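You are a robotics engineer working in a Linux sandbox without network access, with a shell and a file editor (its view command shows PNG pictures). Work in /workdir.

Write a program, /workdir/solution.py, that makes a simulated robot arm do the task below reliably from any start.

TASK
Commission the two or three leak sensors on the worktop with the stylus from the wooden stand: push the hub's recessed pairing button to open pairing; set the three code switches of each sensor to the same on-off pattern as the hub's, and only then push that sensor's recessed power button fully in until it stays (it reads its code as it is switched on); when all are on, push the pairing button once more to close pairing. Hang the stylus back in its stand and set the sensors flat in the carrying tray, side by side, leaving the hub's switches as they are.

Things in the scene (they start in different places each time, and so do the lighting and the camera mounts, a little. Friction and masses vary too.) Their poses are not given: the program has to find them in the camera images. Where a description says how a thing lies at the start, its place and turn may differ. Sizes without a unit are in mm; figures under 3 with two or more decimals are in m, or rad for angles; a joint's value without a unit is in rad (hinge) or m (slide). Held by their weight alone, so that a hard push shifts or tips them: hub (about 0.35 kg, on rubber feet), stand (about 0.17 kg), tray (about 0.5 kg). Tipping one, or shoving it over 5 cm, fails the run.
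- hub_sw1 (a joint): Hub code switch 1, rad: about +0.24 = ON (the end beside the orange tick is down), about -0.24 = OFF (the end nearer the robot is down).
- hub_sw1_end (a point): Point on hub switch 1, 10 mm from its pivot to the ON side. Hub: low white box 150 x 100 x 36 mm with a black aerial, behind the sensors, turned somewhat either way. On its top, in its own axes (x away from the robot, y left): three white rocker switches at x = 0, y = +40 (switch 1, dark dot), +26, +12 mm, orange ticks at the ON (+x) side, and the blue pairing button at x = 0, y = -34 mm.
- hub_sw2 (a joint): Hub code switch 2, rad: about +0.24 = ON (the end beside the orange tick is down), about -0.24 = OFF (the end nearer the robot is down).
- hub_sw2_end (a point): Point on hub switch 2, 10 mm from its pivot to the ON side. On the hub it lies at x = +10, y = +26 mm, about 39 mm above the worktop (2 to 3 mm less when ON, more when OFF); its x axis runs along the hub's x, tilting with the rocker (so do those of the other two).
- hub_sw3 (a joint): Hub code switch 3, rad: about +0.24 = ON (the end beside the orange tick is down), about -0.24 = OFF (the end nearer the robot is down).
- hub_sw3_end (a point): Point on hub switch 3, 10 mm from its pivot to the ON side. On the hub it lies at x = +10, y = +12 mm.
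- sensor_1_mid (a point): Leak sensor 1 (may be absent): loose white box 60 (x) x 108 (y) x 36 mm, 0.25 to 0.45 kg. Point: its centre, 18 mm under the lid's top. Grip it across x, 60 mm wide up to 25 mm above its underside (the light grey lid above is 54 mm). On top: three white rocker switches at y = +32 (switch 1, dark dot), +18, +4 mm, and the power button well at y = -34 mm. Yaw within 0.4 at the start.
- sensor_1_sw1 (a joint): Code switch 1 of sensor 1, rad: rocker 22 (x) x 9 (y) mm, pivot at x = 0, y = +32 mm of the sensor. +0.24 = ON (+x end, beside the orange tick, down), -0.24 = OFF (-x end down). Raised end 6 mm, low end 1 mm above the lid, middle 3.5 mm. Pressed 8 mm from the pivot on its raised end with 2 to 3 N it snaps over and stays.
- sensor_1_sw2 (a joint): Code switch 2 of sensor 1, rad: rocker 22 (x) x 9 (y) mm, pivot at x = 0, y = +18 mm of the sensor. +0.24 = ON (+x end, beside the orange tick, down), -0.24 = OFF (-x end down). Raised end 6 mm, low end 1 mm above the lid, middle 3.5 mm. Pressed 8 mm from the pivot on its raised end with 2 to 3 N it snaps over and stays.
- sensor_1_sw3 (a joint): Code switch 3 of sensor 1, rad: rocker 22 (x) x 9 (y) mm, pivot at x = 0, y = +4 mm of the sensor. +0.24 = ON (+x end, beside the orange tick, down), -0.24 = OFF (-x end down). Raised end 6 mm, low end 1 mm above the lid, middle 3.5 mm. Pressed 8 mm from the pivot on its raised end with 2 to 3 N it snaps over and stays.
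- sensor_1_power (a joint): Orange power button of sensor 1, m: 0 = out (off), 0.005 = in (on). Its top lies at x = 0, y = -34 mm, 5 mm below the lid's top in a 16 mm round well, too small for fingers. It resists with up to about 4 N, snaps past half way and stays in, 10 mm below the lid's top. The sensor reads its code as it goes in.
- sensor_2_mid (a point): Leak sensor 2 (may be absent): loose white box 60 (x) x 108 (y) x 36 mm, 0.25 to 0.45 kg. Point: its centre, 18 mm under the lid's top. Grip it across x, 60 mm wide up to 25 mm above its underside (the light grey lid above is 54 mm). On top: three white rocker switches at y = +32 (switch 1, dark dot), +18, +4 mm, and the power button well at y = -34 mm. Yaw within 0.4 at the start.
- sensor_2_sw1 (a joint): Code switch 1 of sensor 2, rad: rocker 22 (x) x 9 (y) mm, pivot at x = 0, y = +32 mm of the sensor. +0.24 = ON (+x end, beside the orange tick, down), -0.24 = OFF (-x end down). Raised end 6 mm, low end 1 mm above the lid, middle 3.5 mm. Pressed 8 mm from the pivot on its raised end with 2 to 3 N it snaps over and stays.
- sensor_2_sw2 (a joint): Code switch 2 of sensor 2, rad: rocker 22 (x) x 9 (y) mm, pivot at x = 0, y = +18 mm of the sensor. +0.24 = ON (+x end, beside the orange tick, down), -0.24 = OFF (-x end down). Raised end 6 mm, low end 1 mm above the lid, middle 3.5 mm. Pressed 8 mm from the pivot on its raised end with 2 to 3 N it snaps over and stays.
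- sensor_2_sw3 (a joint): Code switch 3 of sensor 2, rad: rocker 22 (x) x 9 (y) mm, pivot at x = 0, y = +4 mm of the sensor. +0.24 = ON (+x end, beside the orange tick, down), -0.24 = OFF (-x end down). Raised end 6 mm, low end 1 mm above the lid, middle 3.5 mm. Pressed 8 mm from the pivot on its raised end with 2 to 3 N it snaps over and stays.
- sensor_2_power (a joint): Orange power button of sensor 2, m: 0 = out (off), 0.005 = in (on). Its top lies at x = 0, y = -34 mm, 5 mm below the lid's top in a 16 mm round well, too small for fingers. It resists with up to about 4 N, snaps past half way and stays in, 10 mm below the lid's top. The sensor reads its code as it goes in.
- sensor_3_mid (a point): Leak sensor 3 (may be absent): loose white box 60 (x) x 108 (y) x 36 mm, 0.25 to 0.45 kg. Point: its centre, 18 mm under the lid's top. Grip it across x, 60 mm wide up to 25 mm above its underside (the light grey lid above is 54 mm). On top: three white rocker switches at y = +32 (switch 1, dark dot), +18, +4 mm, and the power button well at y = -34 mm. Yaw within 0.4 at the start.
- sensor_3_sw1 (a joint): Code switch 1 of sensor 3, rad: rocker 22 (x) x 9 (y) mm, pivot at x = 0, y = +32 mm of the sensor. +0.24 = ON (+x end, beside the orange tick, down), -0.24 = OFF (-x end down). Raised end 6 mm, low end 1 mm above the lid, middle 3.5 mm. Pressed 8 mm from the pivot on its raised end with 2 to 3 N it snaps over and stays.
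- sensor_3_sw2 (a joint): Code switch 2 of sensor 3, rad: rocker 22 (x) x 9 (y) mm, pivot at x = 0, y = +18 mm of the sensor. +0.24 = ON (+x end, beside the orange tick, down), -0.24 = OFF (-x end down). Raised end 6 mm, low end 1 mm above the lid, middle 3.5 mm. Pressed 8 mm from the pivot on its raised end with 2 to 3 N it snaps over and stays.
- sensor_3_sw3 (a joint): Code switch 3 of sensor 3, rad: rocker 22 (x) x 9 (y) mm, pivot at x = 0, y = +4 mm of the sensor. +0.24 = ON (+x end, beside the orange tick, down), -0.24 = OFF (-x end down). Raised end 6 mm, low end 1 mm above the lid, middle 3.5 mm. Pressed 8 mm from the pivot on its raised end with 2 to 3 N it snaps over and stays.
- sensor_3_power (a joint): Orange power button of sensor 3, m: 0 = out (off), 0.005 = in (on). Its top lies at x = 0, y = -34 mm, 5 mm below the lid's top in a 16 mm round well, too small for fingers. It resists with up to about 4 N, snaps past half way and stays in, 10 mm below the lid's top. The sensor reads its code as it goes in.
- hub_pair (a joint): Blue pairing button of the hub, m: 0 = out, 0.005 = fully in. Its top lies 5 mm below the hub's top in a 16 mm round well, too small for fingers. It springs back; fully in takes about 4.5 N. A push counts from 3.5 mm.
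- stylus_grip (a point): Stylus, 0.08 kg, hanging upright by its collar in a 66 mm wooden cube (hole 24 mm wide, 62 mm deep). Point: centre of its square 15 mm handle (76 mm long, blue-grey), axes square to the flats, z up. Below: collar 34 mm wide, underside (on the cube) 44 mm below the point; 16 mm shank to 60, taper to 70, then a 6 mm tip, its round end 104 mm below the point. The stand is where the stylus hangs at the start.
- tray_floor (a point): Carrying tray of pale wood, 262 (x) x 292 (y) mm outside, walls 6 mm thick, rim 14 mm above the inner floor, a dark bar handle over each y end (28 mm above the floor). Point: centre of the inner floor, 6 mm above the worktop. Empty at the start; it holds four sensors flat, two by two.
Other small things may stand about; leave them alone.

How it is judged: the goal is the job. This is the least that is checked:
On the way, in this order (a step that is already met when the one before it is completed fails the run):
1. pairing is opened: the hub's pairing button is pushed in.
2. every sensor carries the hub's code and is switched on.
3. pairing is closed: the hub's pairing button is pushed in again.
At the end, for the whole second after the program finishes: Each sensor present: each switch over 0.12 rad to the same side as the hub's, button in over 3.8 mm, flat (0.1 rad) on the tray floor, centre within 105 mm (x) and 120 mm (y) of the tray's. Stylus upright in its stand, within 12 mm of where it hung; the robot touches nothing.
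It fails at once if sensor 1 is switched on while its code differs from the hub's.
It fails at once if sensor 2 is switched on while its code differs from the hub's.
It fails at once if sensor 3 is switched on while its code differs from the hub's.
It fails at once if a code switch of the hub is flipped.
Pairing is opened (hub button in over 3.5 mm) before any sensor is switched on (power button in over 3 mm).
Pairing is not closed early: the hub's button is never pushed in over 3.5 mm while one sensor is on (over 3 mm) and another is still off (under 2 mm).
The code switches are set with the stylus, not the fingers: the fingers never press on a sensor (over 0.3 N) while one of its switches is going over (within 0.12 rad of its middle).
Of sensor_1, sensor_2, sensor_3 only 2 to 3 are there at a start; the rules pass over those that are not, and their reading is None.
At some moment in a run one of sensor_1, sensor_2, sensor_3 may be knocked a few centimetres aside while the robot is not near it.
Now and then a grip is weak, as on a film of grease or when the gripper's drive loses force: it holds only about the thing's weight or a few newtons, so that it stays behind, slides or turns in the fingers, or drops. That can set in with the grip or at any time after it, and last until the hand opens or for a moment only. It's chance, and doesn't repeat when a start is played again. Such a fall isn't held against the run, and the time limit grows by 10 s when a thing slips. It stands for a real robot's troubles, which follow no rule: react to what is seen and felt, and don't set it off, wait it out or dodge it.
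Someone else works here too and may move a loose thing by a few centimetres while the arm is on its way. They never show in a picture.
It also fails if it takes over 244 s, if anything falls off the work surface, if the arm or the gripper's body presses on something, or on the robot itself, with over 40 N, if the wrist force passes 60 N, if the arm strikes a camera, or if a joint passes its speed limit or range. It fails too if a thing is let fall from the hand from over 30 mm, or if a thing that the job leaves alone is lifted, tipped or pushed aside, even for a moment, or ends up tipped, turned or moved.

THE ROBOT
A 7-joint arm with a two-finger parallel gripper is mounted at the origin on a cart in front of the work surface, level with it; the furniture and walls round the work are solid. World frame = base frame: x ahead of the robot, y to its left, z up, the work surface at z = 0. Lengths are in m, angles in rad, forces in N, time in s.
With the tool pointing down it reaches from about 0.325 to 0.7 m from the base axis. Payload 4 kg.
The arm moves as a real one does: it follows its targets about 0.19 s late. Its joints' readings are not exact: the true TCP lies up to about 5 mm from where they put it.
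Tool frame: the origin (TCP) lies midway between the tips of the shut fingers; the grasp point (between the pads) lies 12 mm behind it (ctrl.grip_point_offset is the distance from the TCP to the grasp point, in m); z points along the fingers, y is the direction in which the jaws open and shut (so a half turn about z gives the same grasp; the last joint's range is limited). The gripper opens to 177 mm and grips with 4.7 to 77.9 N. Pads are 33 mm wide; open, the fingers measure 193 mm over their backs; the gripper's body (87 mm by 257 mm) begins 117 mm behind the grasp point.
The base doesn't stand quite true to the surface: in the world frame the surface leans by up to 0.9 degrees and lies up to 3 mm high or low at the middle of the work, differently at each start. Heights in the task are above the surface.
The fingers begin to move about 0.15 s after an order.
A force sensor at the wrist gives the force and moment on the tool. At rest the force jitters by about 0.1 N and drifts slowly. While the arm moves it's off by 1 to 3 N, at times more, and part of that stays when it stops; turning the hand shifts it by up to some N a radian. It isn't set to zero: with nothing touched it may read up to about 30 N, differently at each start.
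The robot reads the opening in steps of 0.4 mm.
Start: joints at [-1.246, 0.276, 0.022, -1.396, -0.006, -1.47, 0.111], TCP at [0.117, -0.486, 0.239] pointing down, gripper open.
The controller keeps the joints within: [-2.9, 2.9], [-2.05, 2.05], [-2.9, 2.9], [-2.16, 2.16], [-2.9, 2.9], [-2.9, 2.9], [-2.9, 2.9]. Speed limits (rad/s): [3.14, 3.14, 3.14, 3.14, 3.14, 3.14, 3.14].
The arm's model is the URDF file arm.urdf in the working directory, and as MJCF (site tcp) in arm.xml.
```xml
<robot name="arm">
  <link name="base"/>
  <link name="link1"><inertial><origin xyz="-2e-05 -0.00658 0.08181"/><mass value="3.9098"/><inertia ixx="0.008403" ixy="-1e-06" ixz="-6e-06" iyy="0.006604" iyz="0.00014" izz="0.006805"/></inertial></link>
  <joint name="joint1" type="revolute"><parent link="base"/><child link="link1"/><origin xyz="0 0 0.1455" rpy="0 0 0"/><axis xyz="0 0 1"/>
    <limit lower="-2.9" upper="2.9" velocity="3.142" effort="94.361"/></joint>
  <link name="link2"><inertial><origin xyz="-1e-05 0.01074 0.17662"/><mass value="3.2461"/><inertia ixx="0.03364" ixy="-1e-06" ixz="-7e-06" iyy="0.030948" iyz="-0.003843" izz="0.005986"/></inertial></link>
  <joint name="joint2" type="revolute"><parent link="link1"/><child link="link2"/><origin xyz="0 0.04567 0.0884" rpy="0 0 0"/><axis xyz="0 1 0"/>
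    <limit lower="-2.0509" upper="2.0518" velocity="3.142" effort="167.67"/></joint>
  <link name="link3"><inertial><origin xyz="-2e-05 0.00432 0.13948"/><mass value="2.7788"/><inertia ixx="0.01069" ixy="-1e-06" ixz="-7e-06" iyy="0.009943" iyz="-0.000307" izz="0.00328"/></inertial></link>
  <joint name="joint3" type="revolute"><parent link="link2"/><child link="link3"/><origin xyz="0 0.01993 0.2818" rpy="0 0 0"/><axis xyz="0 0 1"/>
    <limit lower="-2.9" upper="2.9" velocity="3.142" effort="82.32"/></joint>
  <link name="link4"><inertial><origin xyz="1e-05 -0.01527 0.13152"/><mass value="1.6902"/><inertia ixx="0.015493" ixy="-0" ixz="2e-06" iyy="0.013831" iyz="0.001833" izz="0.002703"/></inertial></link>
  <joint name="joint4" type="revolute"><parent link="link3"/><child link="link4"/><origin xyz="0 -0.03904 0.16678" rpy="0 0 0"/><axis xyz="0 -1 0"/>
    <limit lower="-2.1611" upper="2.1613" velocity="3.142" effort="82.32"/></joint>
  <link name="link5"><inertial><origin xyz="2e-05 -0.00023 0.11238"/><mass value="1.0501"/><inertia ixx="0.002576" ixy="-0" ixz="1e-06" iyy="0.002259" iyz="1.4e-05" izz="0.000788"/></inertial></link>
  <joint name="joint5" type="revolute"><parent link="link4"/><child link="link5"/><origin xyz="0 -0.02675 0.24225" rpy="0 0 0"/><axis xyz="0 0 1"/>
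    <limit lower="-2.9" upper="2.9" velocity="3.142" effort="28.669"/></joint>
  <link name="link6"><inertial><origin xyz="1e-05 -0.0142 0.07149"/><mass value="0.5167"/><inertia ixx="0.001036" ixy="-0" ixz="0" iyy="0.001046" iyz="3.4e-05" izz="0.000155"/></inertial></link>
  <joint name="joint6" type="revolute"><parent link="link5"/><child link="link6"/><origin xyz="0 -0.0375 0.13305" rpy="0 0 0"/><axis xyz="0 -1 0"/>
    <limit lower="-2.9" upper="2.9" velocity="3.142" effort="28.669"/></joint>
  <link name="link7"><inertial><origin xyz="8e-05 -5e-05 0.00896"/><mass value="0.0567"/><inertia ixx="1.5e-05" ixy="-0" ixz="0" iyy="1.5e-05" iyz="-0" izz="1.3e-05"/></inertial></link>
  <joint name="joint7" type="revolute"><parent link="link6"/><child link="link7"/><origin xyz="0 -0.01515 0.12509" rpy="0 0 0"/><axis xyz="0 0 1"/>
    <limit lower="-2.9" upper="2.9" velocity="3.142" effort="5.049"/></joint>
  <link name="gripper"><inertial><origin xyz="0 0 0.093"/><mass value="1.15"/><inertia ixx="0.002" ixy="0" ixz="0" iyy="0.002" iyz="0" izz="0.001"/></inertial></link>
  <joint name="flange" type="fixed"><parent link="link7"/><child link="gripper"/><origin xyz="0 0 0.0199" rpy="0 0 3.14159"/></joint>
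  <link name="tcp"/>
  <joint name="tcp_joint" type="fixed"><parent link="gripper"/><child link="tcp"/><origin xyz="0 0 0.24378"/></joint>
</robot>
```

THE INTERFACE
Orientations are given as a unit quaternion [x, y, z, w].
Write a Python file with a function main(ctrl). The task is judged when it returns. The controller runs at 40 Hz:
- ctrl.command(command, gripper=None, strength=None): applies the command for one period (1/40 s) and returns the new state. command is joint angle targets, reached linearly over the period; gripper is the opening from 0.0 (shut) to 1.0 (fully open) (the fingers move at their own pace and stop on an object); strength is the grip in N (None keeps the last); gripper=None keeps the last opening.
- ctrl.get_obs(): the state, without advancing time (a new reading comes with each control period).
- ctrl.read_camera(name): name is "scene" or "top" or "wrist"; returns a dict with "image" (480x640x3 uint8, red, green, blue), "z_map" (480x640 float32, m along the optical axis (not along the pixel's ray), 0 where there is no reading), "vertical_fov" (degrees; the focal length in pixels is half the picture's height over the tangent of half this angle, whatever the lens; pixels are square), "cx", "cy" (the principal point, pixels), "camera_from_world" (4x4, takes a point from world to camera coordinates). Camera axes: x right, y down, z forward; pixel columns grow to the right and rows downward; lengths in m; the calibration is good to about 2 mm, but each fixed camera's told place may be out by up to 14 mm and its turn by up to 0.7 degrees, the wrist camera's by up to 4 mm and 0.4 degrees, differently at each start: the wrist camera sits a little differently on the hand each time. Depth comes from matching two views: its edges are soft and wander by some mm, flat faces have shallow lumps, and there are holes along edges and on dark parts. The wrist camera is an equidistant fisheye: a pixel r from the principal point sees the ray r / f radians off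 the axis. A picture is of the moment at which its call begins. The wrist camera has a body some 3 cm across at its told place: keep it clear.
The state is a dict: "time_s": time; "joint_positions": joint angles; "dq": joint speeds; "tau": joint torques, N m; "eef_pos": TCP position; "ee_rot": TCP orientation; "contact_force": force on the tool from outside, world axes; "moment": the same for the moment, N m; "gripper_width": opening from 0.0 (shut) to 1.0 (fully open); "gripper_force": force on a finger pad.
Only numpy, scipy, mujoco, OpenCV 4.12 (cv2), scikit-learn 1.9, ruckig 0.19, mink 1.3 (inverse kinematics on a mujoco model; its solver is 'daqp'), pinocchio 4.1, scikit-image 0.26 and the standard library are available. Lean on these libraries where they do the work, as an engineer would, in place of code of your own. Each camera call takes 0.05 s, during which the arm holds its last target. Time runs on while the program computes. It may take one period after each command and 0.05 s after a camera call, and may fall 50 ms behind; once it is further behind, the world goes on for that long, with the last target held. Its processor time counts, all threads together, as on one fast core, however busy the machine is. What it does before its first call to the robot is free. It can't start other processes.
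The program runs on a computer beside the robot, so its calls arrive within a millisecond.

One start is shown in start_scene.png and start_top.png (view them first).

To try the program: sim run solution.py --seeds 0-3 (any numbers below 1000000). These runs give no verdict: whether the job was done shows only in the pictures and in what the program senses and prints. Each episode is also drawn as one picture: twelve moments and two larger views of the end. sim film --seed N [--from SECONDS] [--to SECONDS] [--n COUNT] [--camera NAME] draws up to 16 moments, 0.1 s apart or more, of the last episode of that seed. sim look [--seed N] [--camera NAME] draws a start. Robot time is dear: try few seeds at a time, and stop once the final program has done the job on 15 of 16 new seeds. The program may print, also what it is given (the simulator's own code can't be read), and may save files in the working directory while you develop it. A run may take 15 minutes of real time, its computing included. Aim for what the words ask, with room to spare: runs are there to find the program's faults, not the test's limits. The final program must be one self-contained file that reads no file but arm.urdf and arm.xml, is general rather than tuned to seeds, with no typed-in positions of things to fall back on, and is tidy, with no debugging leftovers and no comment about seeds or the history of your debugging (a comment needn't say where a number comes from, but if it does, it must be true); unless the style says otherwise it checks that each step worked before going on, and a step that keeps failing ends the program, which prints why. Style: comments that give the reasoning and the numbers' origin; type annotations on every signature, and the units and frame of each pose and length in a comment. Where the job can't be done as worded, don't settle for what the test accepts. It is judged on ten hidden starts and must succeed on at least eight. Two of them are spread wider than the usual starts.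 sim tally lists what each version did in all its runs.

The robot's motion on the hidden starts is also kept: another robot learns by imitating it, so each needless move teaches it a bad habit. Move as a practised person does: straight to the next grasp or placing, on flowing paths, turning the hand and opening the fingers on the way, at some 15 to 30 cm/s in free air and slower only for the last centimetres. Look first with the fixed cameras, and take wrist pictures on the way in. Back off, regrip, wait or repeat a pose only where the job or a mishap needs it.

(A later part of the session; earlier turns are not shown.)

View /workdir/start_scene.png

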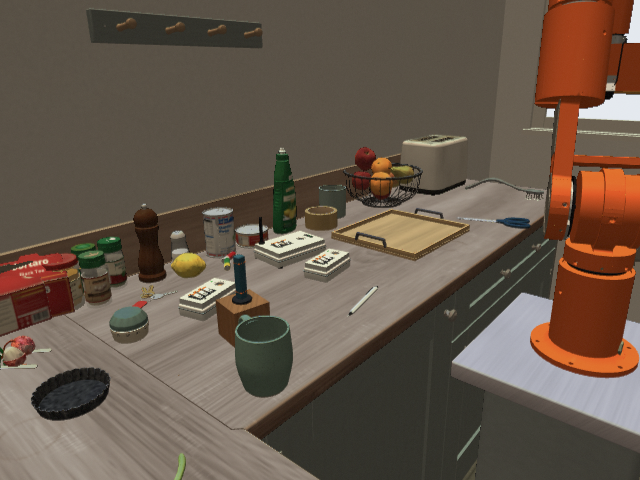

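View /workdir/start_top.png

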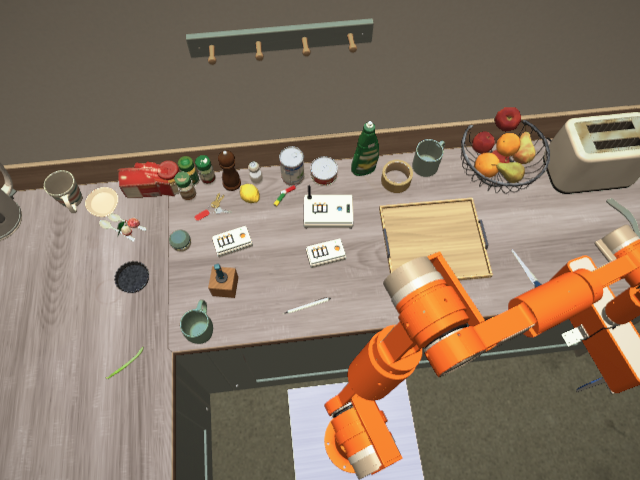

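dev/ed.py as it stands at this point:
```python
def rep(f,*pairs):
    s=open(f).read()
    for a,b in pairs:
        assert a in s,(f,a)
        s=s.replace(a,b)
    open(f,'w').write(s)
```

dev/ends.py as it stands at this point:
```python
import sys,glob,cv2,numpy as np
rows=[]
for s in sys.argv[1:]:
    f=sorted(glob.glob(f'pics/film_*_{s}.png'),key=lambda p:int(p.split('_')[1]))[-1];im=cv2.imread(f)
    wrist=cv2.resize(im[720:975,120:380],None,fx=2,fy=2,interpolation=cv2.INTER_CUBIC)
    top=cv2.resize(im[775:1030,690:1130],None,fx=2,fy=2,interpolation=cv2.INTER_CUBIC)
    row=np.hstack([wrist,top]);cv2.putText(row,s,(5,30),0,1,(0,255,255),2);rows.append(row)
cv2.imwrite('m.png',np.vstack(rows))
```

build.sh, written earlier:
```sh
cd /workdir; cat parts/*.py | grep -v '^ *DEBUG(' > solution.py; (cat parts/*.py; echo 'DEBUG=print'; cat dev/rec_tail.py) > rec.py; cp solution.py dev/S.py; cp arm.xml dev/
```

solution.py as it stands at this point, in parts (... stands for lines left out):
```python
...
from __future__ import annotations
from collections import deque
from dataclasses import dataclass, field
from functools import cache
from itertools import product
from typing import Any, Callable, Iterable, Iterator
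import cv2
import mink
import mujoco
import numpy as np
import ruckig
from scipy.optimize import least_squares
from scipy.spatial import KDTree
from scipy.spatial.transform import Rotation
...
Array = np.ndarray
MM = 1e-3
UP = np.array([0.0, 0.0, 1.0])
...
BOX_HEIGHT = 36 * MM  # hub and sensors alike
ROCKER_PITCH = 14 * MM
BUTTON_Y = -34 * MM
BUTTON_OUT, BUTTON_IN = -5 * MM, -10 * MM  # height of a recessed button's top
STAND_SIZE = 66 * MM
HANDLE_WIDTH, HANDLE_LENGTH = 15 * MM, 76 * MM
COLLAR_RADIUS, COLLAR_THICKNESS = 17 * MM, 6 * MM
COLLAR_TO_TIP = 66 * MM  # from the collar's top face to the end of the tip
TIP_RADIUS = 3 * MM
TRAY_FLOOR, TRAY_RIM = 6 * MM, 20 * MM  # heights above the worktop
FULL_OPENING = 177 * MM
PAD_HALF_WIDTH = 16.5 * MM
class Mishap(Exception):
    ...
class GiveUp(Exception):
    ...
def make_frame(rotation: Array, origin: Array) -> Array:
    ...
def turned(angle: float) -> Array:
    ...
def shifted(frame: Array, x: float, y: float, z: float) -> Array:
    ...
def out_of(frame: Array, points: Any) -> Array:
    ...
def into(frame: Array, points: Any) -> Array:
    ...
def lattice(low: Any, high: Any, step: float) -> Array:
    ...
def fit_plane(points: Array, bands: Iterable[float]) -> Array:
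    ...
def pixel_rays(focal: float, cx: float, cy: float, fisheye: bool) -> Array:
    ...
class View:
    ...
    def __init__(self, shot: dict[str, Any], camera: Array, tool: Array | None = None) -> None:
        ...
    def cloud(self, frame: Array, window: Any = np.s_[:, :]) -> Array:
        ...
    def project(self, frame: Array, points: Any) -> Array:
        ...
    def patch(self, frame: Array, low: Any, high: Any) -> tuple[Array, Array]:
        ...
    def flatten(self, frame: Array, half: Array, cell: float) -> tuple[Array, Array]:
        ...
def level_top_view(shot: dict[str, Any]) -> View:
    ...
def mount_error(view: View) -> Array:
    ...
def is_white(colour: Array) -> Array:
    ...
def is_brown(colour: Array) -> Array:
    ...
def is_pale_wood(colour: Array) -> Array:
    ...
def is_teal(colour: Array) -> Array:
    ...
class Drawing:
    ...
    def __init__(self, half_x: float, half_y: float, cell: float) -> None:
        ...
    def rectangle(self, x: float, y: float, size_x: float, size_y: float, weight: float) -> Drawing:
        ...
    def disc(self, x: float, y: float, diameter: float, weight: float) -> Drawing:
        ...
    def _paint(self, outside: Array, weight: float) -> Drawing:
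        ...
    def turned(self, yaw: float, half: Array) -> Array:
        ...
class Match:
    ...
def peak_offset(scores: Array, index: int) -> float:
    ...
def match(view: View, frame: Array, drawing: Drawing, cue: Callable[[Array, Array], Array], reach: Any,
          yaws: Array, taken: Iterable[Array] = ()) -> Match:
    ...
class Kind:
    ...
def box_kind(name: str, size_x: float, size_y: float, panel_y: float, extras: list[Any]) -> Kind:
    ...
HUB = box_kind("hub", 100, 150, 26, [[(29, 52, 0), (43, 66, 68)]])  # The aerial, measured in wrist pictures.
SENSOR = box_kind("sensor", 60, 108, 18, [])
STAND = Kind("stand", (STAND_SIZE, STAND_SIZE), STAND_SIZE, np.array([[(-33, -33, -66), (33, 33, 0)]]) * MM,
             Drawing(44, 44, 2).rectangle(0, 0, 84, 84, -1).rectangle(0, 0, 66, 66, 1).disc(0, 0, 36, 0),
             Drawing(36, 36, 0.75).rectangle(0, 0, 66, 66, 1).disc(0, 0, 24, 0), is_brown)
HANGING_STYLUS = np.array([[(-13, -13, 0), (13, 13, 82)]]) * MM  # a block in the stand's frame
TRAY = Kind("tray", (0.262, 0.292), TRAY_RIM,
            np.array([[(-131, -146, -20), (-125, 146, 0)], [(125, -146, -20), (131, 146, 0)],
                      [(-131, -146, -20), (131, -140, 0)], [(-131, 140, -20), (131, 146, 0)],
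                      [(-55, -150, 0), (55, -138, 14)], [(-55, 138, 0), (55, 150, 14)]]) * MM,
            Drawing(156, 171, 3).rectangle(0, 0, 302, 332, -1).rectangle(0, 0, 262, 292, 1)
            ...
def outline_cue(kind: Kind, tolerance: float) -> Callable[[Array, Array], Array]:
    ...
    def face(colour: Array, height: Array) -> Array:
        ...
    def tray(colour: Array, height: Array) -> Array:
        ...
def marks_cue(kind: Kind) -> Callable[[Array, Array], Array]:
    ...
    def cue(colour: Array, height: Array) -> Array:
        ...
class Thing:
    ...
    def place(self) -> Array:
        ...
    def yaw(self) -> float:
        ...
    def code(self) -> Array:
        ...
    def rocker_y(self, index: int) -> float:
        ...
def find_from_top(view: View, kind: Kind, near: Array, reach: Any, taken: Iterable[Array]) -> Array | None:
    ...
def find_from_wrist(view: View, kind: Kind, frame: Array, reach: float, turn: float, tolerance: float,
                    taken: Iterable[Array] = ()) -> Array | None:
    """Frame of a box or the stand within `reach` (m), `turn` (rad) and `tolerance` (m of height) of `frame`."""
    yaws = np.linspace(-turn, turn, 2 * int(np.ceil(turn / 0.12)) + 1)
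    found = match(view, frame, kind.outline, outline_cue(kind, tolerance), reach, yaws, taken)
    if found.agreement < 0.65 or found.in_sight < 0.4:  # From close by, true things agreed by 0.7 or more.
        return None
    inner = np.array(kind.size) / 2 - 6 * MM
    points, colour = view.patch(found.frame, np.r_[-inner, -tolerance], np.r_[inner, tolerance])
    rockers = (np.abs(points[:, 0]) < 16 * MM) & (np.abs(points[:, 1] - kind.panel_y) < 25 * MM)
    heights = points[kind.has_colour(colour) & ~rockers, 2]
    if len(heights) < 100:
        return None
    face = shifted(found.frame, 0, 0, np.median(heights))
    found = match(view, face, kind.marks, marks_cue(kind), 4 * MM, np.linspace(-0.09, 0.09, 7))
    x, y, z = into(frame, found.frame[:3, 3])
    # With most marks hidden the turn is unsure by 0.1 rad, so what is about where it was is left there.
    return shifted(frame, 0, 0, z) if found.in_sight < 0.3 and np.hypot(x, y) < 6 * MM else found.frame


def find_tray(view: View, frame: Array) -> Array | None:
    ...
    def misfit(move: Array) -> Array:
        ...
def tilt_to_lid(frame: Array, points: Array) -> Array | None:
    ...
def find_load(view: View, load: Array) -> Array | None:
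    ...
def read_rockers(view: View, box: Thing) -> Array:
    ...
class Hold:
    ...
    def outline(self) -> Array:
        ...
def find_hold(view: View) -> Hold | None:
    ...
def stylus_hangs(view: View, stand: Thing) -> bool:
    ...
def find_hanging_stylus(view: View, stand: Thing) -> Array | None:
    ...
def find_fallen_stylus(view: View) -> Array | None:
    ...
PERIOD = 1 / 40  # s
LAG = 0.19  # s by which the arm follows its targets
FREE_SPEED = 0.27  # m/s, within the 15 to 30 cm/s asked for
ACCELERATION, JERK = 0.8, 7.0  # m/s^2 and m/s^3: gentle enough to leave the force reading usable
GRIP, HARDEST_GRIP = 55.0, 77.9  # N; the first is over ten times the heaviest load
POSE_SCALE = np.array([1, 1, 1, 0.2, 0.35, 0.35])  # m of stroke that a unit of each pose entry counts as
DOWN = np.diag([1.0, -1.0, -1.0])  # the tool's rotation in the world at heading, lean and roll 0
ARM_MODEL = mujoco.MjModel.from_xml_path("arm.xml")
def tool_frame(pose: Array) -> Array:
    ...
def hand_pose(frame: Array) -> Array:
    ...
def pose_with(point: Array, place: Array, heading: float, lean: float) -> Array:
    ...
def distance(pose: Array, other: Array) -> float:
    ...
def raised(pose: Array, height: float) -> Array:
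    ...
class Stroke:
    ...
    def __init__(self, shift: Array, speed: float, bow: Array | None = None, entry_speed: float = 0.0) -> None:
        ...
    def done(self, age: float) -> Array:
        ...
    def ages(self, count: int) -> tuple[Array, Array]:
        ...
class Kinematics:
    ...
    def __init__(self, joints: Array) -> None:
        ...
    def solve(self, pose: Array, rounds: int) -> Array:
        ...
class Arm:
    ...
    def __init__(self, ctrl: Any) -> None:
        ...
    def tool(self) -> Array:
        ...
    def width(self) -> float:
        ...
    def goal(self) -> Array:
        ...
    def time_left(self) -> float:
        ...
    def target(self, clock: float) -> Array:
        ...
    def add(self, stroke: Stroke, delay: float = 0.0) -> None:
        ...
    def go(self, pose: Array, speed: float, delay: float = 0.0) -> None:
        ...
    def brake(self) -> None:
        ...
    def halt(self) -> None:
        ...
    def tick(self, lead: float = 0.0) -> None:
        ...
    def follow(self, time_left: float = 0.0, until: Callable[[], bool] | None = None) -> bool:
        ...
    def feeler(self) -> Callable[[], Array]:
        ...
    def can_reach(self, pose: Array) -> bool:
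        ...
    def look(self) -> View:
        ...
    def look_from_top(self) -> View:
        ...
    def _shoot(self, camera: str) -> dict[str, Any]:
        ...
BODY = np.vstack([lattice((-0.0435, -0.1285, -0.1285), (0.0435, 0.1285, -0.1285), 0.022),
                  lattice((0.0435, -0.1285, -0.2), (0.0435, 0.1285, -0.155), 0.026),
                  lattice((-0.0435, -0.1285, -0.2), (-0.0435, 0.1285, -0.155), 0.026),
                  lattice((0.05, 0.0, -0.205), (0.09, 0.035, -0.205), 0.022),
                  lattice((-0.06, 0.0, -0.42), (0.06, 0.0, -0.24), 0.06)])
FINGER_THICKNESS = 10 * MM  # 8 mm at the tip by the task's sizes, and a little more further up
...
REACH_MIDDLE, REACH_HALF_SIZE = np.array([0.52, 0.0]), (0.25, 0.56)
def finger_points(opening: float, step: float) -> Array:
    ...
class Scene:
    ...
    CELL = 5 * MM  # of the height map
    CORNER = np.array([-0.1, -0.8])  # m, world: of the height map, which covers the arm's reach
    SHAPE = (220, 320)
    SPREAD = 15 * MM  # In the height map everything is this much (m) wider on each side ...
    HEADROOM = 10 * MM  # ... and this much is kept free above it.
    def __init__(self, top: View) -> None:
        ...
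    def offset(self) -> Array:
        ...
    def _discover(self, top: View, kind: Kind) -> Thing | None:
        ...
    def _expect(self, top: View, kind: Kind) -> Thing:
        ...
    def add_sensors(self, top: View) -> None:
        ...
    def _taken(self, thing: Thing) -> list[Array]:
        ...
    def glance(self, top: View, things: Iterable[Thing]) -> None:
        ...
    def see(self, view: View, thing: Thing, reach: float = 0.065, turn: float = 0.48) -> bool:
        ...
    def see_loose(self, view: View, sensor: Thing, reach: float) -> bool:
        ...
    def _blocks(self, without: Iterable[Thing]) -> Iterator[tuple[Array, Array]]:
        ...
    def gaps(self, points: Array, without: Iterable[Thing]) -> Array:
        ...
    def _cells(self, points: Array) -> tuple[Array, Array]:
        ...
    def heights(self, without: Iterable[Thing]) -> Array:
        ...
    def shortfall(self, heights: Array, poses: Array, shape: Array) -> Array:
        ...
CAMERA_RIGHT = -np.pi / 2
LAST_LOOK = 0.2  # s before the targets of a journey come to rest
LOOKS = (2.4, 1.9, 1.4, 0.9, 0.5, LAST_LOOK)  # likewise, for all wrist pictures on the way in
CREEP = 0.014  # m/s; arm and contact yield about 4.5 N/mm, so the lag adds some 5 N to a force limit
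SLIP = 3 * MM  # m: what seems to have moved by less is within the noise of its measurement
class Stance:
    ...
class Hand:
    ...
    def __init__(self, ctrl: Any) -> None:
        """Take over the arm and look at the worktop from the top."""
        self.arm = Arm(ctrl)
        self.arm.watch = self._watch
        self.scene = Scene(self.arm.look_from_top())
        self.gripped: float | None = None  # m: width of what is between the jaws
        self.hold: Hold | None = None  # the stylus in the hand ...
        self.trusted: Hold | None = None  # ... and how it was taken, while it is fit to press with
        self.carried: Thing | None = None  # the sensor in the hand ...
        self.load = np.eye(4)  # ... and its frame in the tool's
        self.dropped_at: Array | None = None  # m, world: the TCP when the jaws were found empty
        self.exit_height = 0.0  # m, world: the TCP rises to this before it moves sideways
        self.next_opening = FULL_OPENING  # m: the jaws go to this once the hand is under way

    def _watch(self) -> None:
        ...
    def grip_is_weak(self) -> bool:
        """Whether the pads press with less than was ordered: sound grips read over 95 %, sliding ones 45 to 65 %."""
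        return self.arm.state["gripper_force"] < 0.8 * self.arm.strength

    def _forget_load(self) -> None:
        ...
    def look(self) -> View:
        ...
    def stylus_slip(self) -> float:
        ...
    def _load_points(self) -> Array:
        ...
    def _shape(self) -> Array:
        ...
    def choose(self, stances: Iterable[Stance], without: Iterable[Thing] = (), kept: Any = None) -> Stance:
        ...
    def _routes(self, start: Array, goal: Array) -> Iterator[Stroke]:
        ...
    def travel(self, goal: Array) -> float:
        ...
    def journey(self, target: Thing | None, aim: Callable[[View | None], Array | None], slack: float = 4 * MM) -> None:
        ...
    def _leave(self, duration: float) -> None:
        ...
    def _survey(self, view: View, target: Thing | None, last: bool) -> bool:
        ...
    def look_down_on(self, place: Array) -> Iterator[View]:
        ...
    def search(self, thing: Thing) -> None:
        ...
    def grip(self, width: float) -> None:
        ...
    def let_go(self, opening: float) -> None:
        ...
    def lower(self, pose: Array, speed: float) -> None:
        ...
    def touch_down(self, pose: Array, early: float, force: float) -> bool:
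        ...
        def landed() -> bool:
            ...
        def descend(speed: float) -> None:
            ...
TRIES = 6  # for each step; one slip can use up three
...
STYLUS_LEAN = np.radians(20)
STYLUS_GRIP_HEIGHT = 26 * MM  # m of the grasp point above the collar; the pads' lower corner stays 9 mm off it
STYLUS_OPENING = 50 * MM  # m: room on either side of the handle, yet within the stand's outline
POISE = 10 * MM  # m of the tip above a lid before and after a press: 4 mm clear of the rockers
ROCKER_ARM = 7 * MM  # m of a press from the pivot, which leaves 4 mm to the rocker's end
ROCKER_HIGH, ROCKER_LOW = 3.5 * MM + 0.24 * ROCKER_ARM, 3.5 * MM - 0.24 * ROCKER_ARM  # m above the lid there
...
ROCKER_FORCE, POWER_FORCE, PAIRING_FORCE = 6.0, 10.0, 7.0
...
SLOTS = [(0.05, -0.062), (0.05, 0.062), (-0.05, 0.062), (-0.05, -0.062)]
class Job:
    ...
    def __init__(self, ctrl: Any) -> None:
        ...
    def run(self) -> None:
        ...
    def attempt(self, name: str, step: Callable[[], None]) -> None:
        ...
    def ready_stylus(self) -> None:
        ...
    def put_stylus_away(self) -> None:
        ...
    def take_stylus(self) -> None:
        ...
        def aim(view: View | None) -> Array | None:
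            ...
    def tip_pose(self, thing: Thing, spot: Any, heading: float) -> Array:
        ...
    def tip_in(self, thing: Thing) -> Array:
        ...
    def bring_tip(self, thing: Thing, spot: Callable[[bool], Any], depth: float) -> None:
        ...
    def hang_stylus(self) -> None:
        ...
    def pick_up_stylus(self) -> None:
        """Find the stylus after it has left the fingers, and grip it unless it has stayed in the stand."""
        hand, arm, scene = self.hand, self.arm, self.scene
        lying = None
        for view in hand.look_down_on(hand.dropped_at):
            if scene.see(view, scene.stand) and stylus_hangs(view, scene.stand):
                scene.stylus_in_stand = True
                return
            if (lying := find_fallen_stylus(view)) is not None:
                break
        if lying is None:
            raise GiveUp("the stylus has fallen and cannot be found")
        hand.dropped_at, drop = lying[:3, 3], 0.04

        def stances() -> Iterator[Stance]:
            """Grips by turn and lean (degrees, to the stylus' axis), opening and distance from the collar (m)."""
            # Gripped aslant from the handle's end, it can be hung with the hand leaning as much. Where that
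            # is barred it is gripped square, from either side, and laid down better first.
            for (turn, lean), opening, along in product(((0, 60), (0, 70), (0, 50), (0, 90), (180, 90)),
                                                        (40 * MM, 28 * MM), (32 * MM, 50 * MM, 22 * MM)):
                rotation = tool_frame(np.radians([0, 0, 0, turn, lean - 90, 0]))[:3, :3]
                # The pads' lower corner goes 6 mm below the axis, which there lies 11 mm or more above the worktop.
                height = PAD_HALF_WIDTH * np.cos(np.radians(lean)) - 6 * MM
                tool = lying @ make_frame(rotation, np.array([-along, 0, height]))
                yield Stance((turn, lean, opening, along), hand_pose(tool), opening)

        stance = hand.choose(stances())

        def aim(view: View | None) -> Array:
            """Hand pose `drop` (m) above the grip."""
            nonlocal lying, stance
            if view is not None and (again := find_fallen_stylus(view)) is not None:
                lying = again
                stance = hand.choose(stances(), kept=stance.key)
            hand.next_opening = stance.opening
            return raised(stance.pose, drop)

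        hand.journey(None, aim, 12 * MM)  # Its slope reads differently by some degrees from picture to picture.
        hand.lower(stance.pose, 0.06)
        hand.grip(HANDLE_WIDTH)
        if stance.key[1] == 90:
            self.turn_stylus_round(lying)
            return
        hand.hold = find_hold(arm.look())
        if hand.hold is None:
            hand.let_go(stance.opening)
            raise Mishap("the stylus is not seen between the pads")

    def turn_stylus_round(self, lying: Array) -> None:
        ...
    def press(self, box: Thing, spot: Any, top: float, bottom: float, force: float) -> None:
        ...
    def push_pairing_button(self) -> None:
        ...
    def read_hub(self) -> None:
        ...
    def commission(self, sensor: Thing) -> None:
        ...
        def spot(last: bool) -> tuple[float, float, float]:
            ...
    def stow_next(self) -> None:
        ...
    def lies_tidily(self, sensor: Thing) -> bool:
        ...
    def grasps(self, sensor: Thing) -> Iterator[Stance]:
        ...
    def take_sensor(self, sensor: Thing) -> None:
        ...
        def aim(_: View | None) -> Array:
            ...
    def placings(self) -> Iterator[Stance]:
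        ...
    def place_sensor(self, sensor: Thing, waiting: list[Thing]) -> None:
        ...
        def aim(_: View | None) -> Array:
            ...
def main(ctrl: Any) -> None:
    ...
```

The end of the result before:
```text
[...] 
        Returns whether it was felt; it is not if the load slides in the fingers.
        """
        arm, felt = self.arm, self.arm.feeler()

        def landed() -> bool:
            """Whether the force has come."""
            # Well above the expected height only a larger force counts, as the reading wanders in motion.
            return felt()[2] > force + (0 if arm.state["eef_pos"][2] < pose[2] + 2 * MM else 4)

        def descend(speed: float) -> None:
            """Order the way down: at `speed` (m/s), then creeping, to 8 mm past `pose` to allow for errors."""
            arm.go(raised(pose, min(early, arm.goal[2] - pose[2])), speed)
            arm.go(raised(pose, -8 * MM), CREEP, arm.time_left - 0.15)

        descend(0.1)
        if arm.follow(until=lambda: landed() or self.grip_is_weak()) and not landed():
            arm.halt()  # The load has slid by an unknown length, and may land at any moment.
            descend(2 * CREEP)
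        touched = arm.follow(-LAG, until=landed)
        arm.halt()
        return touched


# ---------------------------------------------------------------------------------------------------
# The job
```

```bash
cd /workdir && python - <<'E'
import sys;sys.path.insert(0,'dev')
from ed import rep
rep('parts/g_hand.py',("sound grips read over 95 %","sound grips read over 90 %"),
("# m, world: the TCP when the jaws were found empty","# m, world: where to look for what has left the hand"))
rep('parts/h_job.py',("which there lies 11 mm or more","which there lies 10 mm or more"),
("        hand.dropped_at, drop = lying[:3, 3], 0.04\n","        hand.dropped_at, drop = lying[:3, 3], 0.04  # m: the last stretch is straight down\n"))
rep('parts/c_things.py',("  # From close by, true things agreed by 0.7 or more.","  # From close by, true things agreed by 0.69 or more."),
("the turn is unsure by 0.1 rad, so what is about where it was is left there.","the turn is unsure, so a thing that is about where it was is left there."))
E
sh build.sh; awk 'length>120{print FILENAME": "FNR": "length}' solution.py; md5sum solution.py; sim run solution.py --seeds 104-107 && python dev/ends.py 104 105 106 107
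```

View /workdir/m.png

```text
a776a9dd8b8898f59f3da2f729eb1ded  solution.py
seed 104: ran (8.85 s, 0.5 s of it while the program computed)
  peaks (forces smoothed over 0.04 s; joint_speed as a share of its limit): {'wrist_N': 5.68, 'joint_speed': 0.16}
  printed:
    7.4 s, opening pairing: there is no room for the hand
    7.4 s, opening pairing: there is no room for the hand
    7.4 s, opening pairing: there is no room for the hand
    7.4 s, opening pairing: there is no room for the hand
    7.4 s, opening pairing: there is no room for the hand
    7.4 s, opening pairing: there is no room for the hand
    Stopped: opening pairing failed 6 times.
seed 105: ran (9.15 s, 0.57 s of it while the program computed)
  peaks (forces smoothed over 0.04 s; joint_speed as a share of its limit): {'wrist_N': 5.76, 'joint_speed': 0.2}; upsets: ['sensor_1 was moved 29 mm at 7.1 s']
  printed:
    7.6 s, opening pairing: there is no room for the hand
    7.6 s, opening pairing: there is no room for the hand
    7.6 s, opening pairing: there is no room for the hand
    7.6 s, opening pairing: there is no room for the hand
    7.6 s, opening pairing: there is no room for the hand
    7.6 s, opening pairing: there is no room for the hand
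    Stopped: opening pairing failed 6 times.
seed 106: ran (19.76 s, 0.41 s of it while the program computed)
  peaks (forces smoothed over 0.04 s; joint_speed as a share of its limit): {'wrist_N': 2.84, 'joint_speed': 0.2}
  printed:
    6.2 s, taking the stylus: the stylus is not seen between the pads
    8.7 s, taking the stylus: the stylus is not seen between the pads
    11.1 s, taking the stylus: the stylus is not seen between the pads
    13.6 s, taking the stylus: the stylus is not seen between the pads
    16.0 s, taking the stylus: the stylus is not seen between the pads
    18.5 s, taking the stylus: the stylus is not seen between the pads
    Stopped: taking the stylus failed 6 times.
seed 107: ran (62.48 s, 0.42 s of it while the program computed)
  peaks (forces smoothed over 0.04 s; joint_speed as a share of its limit): {'wrist_N': 17.8, 'joint_speed': 0.36}; upsets: ['sensor_2 knocked at 44.5 s']
  printed:
    Done: 3 sensors are set to ON, ON, OFF, switched on and in the tray.
seed 104 drawn, picture: /workdir/pics/film_45_104.png
seed 105 drawn, picture: /workdir/pics/film_45_105.png
seed 106 drawn, picture: /workdir/pics/film_45_106.png
seed 107 drawn, picture: /workdir/pics/film_45_107.png
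4 run
```

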